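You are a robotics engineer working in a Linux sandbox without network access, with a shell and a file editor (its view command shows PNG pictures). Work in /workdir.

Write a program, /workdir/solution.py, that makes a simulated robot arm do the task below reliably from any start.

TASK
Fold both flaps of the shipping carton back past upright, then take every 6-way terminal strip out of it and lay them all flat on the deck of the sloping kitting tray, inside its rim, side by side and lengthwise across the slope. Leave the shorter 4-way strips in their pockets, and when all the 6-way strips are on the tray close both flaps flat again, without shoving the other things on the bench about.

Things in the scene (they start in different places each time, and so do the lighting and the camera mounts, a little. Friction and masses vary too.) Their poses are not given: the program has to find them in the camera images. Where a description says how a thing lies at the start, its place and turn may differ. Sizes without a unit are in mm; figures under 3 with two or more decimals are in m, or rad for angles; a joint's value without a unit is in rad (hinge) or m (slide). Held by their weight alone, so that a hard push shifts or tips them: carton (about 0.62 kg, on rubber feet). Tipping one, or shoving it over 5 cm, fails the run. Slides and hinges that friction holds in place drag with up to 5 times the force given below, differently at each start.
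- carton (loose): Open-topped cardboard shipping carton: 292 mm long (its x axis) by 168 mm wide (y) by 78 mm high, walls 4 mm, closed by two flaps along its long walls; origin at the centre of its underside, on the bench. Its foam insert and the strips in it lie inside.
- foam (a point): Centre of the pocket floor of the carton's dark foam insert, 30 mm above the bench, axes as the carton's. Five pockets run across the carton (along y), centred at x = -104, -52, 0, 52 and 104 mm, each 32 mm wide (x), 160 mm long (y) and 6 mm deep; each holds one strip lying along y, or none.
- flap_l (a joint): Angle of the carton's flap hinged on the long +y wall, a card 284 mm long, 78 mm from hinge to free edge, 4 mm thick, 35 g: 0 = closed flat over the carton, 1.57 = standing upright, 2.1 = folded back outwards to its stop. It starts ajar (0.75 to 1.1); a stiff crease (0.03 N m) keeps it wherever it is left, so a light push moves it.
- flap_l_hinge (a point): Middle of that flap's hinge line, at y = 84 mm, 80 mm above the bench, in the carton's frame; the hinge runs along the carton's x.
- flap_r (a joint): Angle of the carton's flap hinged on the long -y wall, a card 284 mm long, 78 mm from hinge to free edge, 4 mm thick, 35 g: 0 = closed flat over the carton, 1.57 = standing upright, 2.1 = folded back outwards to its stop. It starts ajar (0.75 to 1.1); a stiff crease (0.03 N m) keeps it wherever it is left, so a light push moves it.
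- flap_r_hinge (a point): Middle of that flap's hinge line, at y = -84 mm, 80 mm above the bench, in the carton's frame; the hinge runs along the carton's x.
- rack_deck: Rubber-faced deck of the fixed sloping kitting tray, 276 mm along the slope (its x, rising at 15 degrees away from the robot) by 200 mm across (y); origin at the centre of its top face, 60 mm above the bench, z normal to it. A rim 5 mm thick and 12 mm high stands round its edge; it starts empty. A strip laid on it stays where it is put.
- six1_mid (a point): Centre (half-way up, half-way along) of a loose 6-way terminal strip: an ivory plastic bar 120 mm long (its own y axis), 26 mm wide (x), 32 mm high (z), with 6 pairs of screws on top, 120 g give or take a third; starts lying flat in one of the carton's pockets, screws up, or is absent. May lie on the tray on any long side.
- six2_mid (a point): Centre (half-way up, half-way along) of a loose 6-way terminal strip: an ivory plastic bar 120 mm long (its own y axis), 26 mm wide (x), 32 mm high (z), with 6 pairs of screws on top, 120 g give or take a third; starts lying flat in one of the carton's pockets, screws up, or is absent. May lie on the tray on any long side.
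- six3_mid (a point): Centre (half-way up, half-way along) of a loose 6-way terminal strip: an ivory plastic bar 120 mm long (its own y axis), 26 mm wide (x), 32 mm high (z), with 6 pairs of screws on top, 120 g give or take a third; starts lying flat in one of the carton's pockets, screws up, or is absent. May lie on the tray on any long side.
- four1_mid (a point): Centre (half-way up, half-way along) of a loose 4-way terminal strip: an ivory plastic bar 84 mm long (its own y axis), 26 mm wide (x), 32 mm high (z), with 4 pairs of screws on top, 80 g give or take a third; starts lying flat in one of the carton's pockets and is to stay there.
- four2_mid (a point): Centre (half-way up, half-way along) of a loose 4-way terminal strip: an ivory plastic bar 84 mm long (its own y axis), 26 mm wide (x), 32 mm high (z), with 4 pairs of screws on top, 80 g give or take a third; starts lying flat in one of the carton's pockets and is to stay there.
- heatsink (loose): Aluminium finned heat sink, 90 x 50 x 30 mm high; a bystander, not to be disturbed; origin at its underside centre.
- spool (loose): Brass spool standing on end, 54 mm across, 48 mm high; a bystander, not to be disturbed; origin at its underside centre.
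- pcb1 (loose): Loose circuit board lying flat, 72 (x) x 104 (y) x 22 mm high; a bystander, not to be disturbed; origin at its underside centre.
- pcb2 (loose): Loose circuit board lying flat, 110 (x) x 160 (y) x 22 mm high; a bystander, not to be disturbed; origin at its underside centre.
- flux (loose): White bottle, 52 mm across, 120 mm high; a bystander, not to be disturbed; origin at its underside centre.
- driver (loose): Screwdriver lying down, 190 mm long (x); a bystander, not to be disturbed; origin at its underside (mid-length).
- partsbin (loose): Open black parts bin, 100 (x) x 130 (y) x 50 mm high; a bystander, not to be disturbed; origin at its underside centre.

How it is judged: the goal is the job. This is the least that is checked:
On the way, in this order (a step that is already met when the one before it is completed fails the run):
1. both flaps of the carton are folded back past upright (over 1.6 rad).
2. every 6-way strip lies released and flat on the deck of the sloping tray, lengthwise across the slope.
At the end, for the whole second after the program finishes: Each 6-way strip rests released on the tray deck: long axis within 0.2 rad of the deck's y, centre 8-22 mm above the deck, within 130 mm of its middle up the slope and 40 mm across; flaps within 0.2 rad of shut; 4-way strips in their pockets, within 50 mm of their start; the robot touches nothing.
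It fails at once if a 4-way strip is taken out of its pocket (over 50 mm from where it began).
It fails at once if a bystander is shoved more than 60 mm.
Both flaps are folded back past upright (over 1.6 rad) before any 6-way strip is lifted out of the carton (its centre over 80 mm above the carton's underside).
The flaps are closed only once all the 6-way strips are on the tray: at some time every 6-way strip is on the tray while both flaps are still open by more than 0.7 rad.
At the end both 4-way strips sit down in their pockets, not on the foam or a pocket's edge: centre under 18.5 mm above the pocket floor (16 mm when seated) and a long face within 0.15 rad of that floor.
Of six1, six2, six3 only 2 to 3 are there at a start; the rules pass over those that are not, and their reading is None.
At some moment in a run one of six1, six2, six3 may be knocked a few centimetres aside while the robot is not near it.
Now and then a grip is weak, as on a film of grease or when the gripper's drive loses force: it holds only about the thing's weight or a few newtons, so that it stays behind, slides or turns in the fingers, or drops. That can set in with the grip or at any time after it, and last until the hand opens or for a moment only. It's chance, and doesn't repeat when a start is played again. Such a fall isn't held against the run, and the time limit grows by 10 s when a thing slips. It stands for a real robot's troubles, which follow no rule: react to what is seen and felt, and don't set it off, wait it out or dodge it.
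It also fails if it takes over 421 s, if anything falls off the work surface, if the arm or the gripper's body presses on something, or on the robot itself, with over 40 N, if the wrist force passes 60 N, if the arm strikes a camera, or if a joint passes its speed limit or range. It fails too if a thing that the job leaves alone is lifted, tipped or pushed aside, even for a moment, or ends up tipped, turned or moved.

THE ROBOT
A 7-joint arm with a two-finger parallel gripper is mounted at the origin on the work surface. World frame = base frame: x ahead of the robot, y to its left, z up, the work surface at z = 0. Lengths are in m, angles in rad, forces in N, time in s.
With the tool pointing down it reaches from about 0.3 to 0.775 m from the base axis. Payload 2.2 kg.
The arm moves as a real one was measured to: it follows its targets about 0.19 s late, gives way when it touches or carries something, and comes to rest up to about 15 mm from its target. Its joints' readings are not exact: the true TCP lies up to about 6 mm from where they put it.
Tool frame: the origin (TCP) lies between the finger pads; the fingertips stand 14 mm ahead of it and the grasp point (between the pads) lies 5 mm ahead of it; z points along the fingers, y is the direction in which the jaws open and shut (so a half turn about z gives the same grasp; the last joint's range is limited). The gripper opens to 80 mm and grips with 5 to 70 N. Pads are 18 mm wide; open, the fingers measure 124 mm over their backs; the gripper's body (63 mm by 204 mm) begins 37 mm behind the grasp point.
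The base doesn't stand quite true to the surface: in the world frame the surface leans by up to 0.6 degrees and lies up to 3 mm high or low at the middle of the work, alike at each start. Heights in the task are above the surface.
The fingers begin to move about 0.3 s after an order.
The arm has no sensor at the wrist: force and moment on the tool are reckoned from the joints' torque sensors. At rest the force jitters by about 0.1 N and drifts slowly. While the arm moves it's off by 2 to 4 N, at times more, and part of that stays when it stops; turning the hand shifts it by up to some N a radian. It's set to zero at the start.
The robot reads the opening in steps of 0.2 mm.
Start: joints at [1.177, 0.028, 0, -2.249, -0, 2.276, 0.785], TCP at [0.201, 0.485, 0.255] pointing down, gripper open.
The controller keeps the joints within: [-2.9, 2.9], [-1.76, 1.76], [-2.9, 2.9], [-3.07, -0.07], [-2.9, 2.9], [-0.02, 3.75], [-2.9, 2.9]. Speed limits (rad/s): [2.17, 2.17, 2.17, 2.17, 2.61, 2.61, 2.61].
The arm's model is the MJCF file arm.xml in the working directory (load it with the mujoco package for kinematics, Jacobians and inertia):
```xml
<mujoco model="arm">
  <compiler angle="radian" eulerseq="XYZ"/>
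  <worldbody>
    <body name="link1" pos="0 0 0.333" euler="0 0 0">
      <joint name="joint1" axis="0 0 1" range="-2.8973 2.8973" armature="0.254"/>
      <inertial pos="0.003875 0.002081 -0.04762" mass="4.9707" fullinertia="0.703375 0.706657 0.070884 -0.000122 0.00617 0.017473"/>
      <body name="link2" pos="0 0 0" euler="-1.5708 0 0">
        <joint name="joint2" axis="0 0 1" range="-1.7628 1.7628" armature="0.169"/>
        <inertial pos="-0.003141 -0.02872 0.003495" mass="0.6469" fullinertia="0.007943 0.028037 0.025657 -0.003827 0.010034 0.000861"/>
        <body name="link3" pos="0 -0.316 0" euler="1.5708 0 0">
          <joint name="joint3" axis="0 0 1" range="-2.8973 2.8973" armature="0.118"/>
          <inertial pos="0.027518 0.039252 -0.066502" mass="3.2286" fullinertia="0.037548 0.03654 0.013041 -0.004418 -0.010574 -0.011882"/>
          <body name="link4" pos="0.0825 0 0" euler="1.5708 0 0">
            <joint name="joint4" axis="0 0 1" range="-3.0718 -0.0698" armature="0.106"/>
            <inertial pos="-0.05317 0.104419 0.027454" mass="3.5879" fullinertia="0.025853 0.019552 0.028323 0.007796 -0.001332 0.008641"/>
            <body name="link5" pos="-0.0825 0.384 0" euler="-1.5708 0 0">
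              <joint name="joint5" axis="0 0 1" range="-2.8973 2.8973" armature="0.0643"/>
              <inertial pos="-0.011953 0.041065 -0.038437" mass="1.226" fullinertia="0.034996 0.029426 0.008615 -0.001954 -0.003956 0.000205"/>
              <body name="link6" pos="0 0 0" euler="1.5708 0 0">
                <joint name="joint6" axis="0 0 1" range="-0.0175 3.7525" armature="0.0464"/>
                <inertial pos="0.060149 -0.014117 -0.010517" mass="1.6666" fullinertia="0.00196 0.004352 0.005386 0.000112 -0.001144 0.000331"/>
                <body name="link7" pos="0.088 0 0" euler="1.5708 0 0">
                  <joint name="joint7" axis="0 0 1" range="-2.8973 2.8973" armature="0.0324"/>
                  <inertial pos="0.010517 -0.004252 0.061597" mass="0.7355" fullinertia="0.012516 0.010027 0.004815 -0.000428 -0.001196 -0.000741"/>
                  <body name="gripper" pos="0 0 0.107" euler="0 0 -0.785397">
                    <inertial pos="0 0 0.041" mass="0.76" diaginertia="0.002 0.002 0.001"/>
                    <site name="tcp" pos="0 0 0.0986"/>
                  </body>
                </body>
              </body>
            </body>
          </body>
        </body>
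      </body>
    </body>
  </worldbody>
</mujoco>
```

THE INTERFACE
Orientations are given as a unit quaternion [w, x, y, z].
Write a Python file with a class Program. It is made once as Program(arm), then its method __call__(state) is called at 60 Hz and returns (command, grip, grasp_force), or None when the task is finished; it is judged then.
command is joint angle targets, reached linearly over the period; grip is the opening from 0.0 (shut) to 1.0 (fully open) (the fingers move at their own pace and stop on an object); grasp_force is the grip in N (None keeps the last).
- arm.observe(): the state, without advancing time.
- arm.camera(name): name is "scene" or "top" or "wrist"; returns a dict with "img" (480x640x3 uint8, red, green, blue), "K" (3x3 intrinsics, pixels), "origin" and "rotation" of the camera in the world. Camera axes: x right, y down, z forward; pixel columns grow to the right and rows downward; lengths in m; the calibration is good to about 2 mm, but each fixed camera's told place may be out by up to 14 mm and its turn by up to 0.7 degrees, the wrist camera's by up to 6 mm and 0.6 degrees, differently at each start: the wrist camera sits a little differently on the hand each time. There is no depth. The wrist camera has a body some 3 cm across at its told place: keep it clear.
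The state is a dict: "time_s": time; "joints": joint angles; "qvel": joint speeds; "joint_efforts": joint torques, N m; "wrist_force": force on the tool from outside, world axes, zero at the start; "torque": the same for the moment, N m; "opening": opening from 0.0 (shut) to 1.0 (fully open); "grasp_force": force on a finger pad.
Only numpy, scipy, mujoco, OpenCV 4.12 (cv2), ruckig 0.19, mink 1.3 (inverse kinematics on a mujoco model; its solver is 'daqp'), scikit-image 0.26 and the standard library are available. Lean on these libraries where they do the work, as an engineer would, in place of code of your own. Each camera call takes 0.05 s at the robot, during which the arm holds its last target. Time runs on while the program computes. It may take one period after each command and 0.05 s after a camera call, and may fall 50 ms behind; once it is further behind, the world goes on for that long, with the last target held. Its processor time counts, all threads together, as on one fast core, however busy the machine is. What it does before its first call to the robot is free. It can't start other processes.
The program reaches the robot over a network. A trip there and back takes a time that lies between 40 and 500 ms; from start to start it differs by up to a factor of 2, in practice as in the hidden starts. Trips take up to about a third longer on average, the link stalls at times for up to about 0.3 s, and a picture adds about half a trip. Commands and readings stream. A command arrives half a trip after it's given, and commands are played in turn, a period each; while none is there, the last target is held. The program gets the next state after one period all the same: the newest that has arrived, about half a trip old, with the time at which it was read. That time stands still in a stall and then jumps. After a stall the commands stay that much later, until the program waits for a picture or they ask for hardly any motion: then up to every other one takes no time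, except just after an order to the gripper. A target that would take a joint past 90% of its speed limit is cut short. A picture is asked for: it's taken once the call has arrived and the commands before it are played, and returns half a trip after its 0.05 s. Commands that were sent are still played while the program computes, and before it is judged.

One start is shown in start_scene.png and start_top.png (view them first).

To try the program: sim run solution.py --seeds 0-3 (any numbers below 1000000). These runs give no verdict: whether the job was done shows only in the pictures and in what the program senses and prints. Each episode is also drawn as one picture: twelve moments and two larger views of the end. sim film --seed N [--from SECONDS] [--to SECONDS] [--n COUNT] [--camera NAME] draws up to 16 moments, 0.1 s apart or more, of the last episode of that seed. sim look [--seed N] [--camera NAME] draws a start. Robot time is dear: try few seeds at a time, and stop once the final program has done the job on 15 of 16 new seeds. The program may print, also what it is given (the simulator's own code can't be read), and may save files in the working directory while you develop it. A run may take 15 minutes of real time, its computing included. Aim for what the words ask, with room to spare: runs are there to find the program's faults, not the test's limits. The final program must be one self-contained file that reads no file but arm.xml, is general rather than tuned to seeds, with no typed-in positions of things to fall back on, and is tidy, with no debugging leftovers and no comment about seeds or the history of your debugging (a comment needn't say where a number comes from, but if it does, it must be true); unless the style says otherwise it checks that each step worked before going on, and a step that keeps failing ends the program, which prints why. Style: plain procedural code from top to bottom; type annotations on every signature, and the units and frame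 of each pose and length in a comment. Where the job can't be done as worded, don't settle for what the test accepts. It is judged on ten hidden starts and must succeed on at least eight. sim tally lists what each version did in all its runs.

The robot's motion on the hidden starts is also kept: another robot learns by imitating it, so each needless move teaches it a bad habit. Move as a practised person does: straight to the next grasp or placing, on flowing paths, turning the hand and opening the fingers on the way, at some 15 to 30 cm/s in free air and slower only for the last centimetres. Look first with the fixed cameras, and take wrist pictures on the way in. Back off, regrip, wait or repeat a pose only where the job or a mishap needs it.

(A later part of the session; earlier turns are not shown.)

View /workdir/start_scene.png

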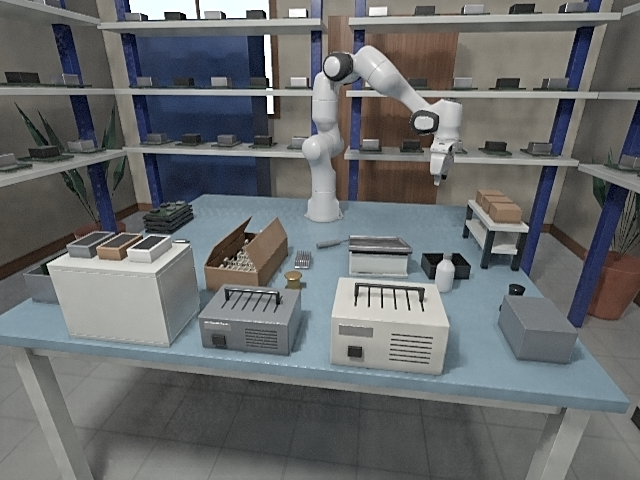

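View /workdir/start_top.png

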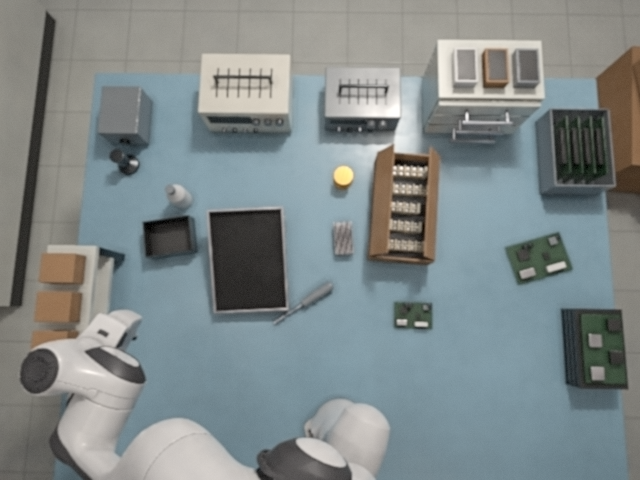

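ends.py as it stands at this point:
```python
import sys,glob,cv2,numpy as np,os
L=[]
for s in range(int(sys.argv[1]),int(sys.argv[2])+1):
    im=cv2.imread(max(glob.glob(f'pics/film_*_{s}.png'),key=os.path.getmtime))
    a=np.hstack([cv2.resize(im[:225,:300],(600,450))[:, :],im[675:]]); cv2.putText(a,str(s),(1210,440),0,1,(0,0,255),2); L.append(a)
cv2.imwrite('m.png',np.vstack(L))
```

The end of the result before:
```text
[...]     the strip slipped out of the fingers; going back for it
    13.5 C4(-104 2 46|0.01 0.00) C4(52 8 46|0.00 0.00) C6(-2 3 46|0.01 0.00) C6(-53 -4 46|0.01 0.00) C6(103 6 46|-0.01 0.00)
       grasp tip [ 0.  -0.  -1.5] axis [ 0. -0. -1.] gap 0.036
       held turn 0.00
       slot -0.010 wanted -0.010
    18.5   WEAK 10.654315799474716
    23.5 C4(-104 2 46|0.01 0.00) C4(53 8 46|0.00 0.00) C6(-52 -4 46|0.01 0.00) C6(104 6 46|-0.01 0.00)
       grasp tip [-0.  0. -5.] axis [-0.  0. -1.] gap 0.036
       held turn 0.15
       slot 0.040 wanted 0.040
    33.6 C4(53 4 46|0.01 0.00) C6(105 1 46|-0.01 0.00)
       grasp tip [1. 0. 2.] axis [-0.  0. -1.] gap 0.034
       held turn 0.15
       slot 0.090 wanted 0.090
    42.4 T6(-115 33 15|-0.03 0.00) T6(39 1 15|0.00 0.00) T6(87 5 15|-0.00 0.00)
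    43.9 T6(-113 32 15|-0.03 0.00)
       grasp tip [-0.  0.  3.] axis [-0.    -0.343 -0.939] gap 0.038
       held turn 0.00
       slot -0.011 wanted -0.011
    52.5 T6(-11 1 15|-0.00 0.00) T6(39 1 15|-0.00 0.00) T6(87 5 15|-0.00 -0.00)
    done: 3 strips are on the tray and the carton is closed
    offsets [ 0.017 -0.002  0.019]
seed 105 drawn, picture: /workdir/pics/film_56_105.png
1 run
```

```bash
cd /workdir && awk 'length>100{print FNR": "$0}' solution.py; md5sum solution.py; sim run solution.py --seeds 108-111 | grep -v drawn; python ends.py 108 111
```

View /workdir/m.png

```text
9eb6881644f0a9ae21ded81d77032e93  solution.py
seed 108: ran (47.31 s, 0.93 s of it while the program computed)
  peaks (forces smoothed over 0.04 s; joint_speed as a share of its limit): {'wrist_N': 4.59, 'joint_speed': 0.52}
  printed:
    done: 3 strips are on the tray and the carton is closed
seed 109: ran (57.4 s, 1.28 s of it while the program computed)
  peaks (forces smoothed over 0.04 s; joint_speed as a share of its limit): {'wrist_N': 10.53, 'joint_speed': 0.37}
  printed:
    the strip slipped out of the fingers; going back for it
    done: 3 strips are on the tray and the carton is closed
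seed 110: ran (36.44 s, 0.78 s of it while the program computed)
  peaks (forces smoothed over 0.04 s; joint_speed as a share of its limit): {'wrist_N': 6.51, 'joint_speed': 0.37}
  printed:
    done: 2 strips are on the tray and the carton is closed
seed 111: ran (47.1 s, 0.95 s of it while the program computed)
  peaks (forces smoothed over 0.04 s; joint_speed as a share of its limit): {'wrist_N': 8.5, 'joint_speed': 0.58}
  printed:
    done: 2 strips are on the tray and the carton is closed
4 run
```

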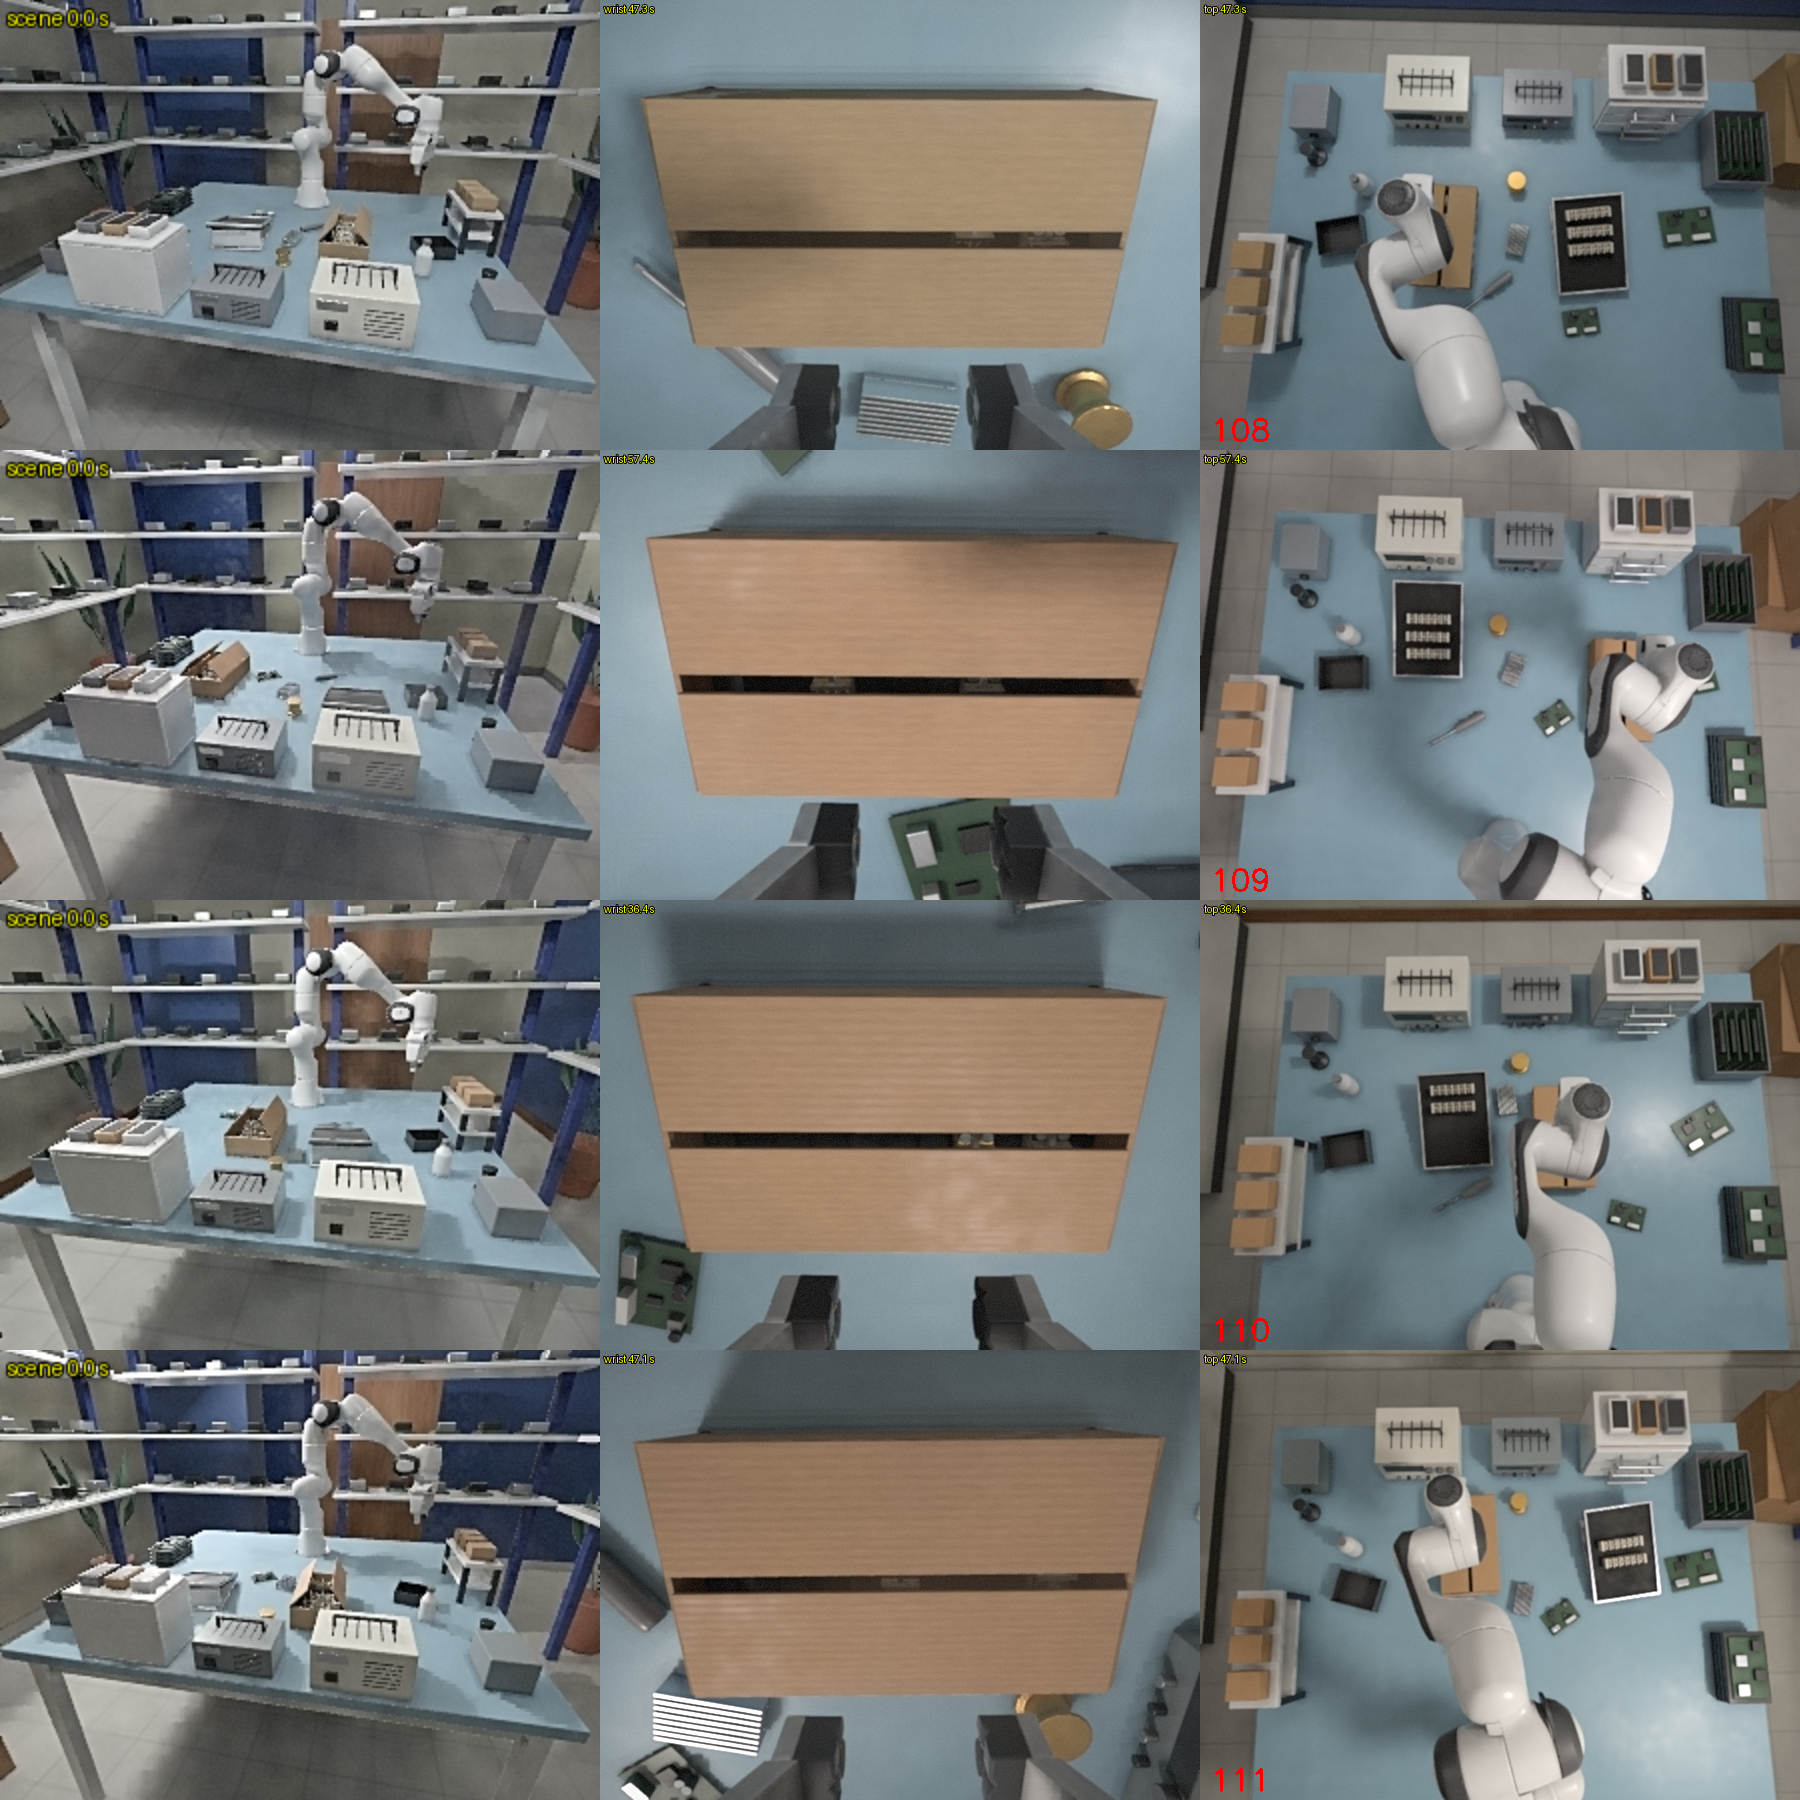

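```bash
cd /workdir && sim film --seed 111 --from 14 --to 44 --n 16 --camera wrist; sim run solution.py --seeds 112-115 | grep -v drawn; python ends.py 112 115; cp $(ls -t pics/part_*_111.png | head -1) f.png
```

View /workdir/f.png

View /workdir/m.png

```text
picture: /workdir/pics/part_3_111.png
seed 112: ran (46.79 s, 1.14 s of it while the program computed)
  peaks (forces smoothed over 0.04 s; joint_speed as a share of its limit): {'wrist_N': 8.05, 'joint_speed': 0.38}
  printed:
    done: 3 strips are on the tray and the carton is closed
seed 113: ran (45.64 s, 1.11 s of it while the program computed)
  peaks (forces smoothed over 0.04 s; joint_speed as a share of its limit): {'wrist_N': 10.13, 'joint_speed': 0.44}
  printed:
    done: 3 strips are on the tray and the carton is closed
seed 114: ran (49.67 s, 1.06 s of it while the program computed)
  peaks (forces smoothed over 0.04 s; joint_speed as a share of its limit): {'wrist_N': 12.3, 'joint_speed': 0.45}
  printed:
    done: 3 strips are on the tray and the carton is closed
seed 115: ran (62.8 s, 1.79 s of it while the program computed)
  peaks (forces smoothed over 0.04 s; joint_speed as a share of its limit): {'wrist_N': 5.48, 'joint_speed': 0.62}
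  printed:
    the strip slipped out of the fingers; going back for it
    done: 3 strips are on the tray and the carton is closed
4 run
```

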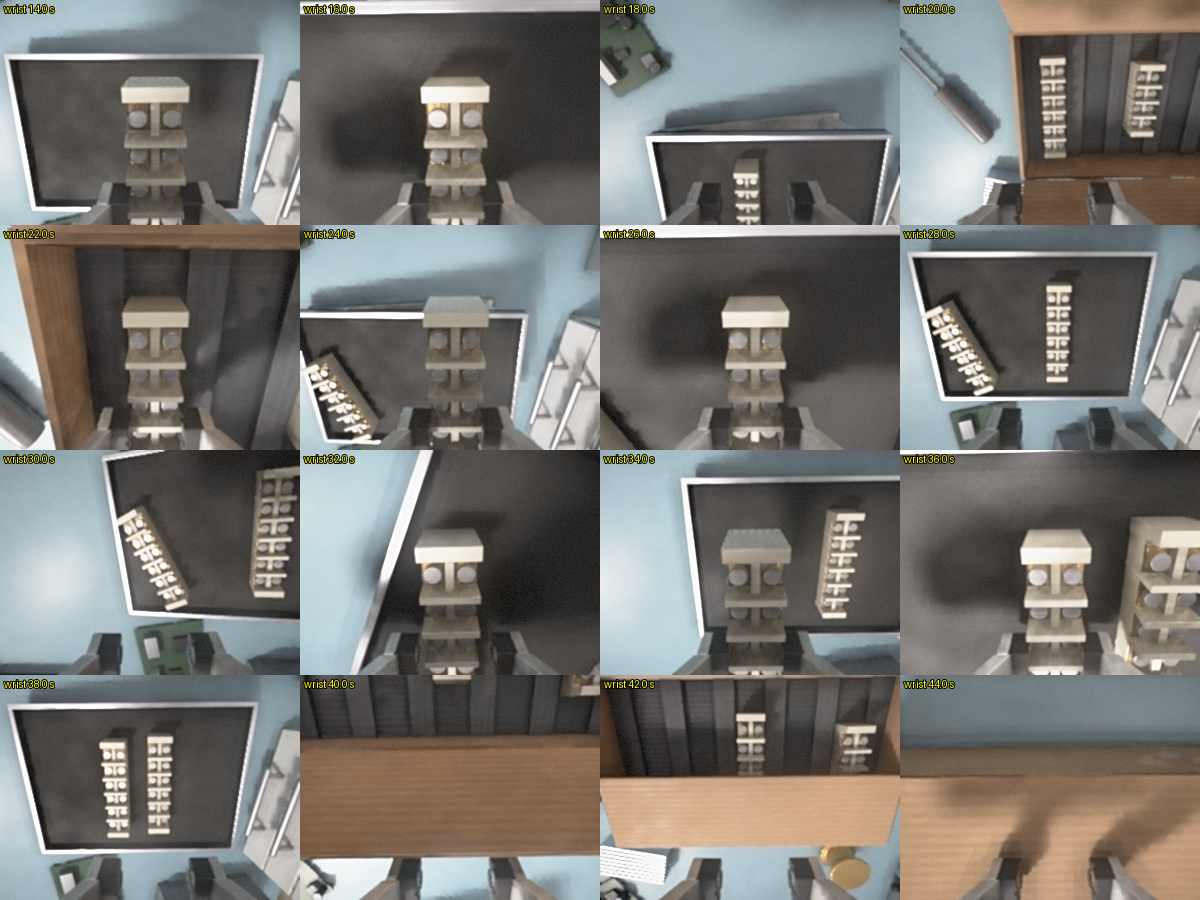

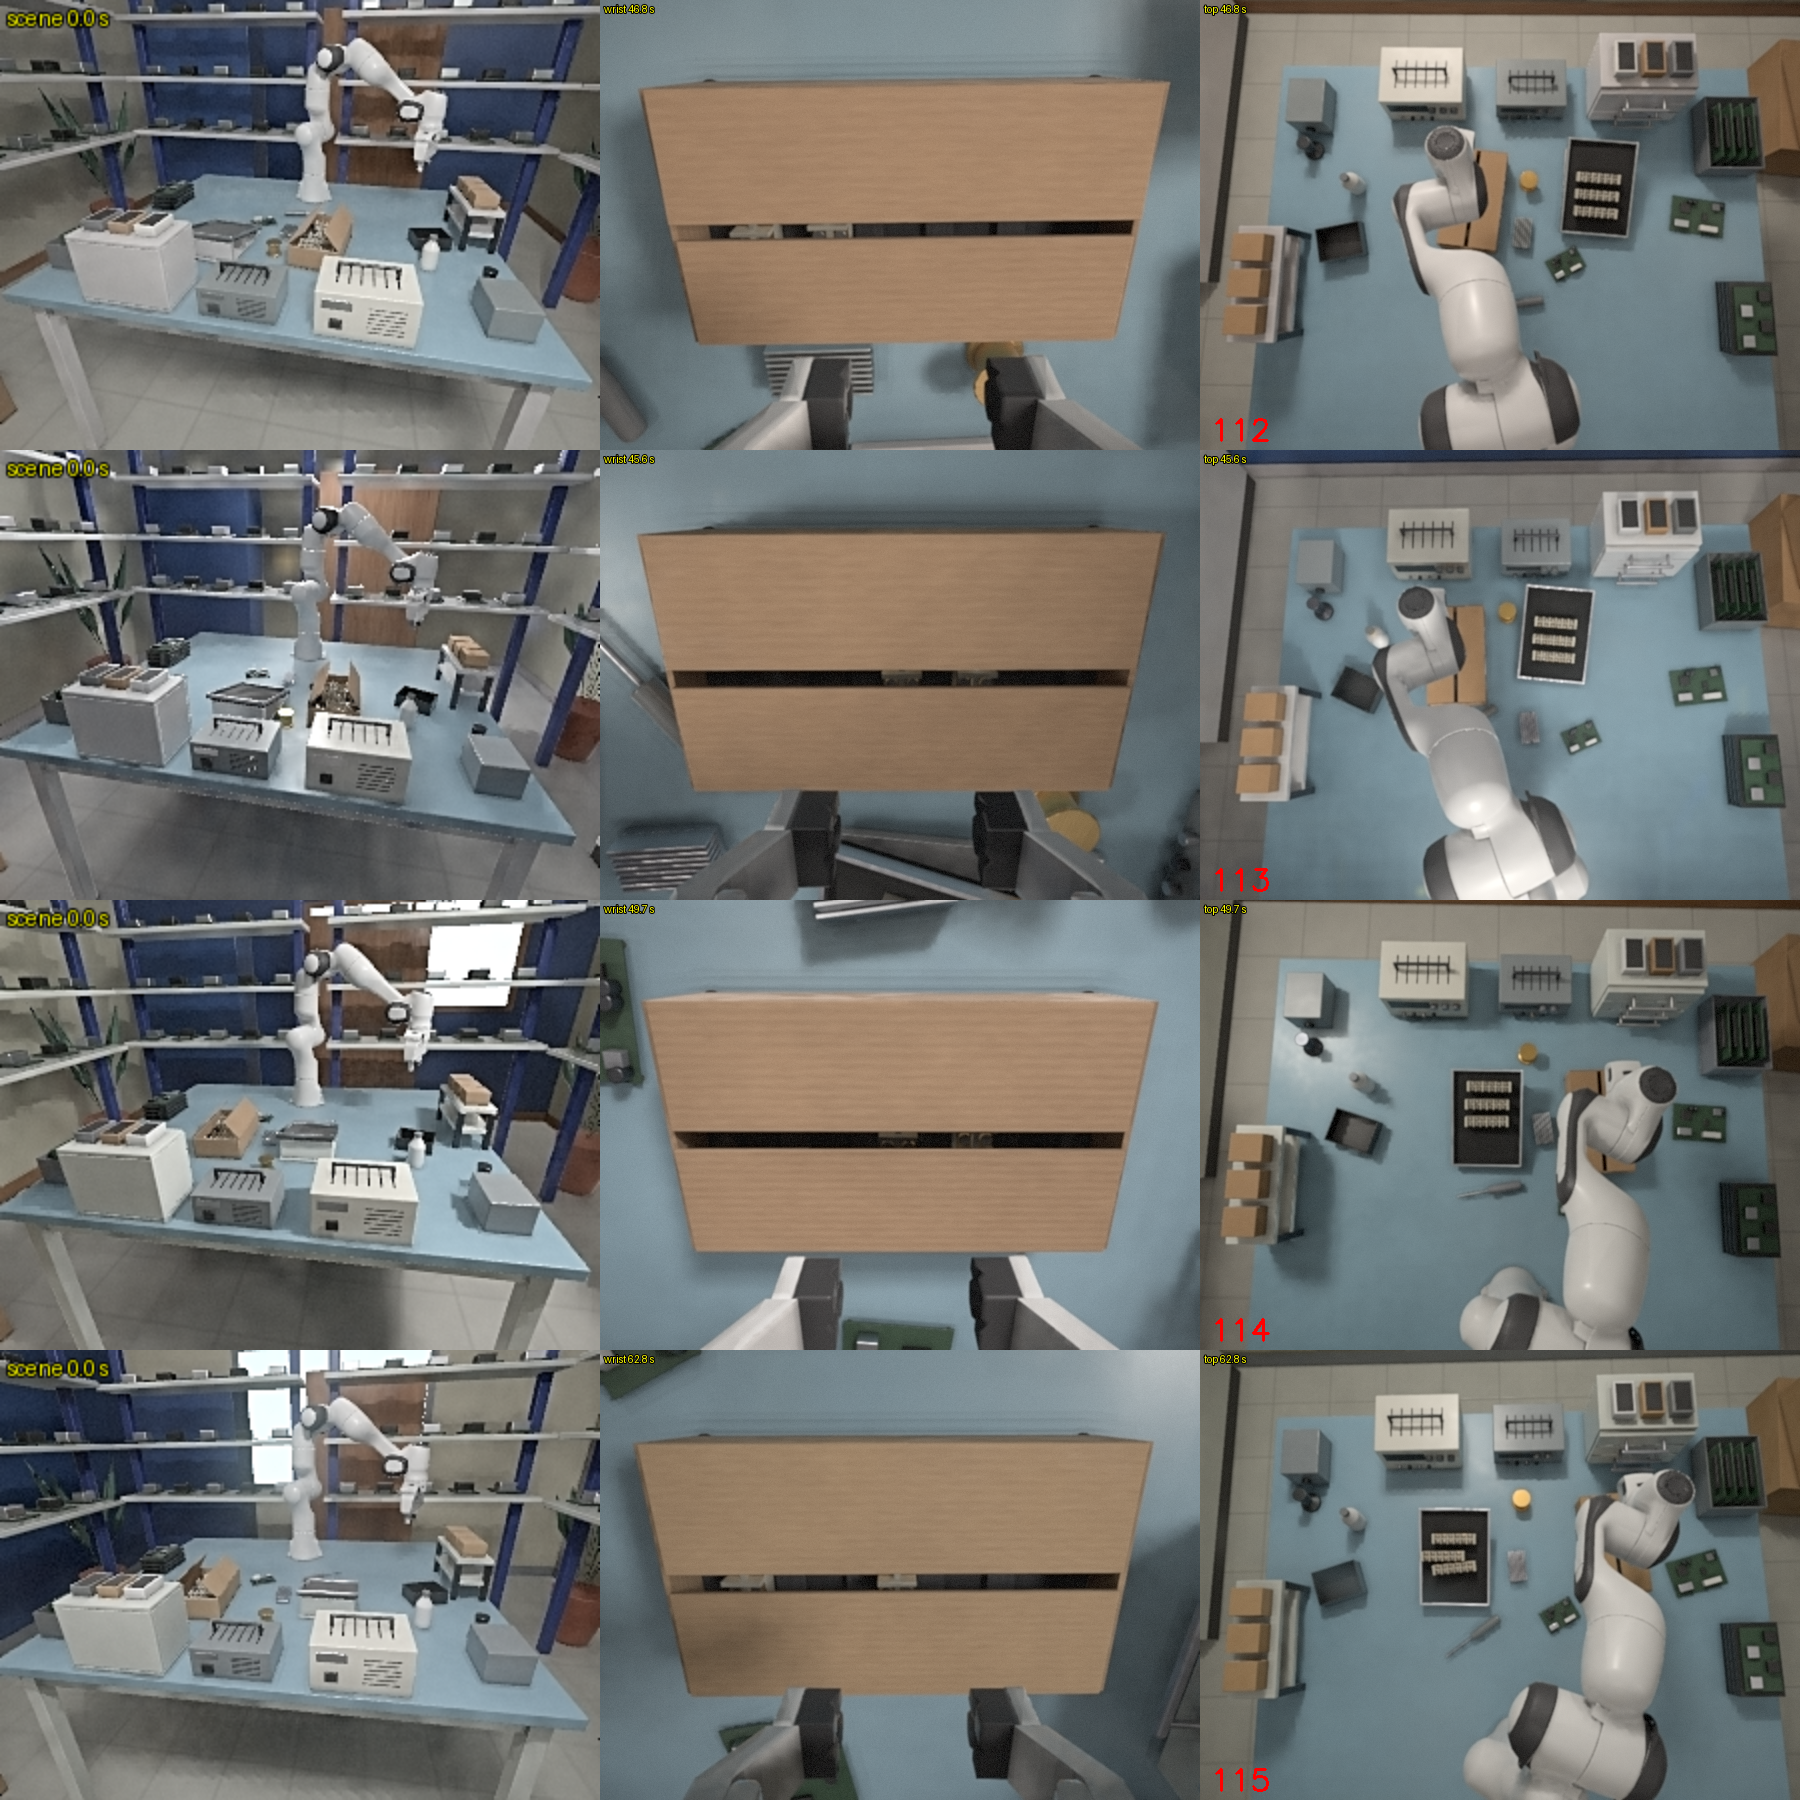

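```bash
cd /workdir && sim run solution.py --seeds 116-119 | grep -v drawn; python ends.py 116 119; sim film --seed 115 --from 10 --to 55 --n 16 --camera wrist; cp $(ls -t pics/part_*_115.png | head -1) f.png
```

View /workdir/m.png

View /workdir/f.png

```text
seed 116: ran (52.63 s, 1.28 s of it while the program computed)
  peaks (forces smoothed over 0.04 s; joint_speed as a share of its limit): {'wrist_N': 13.79, 'joint_speed': 0.43}
  printed:
    the strip slipped out of the fingers; going back for it
    done: 3 strips are on the tray and the carton is closed
seed 117: ran (39.73 s, 0.76 s of it while the program computed)
  peaks (forces smoothed over 0.04 s; joint_speed as a share of its limit): {'wrist_N': 10.47, 'joint_speed': 0.41}
  printed:
    done: 2 strips are on the tray and the carton is closed
seed 118: ran (68.58 s, 1.83 s of it while the program computed)
  peaks (forces smoothed over 0.04 s; joint_speed as a share of its limit): {'wrist_N': 9.19, 'joint_speed': 0.49}
  printed:
    the strip slipped out of the fingers; going back for it
    done: 3 strips are on the tray and the carton is closed
seed 119: ran (38.11 s, 0.88 s of it while the program computed)
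  peaks (forces smoothed over 0.04 s; joint_speed as a share of its limit): {'wrist_N': 5.72, 'joint_speed': 0.35}
  printed:
    done: 2 strips are on the tray and the carton is closed
4 run
picture: /workdir/pics/part_4_115.png
```

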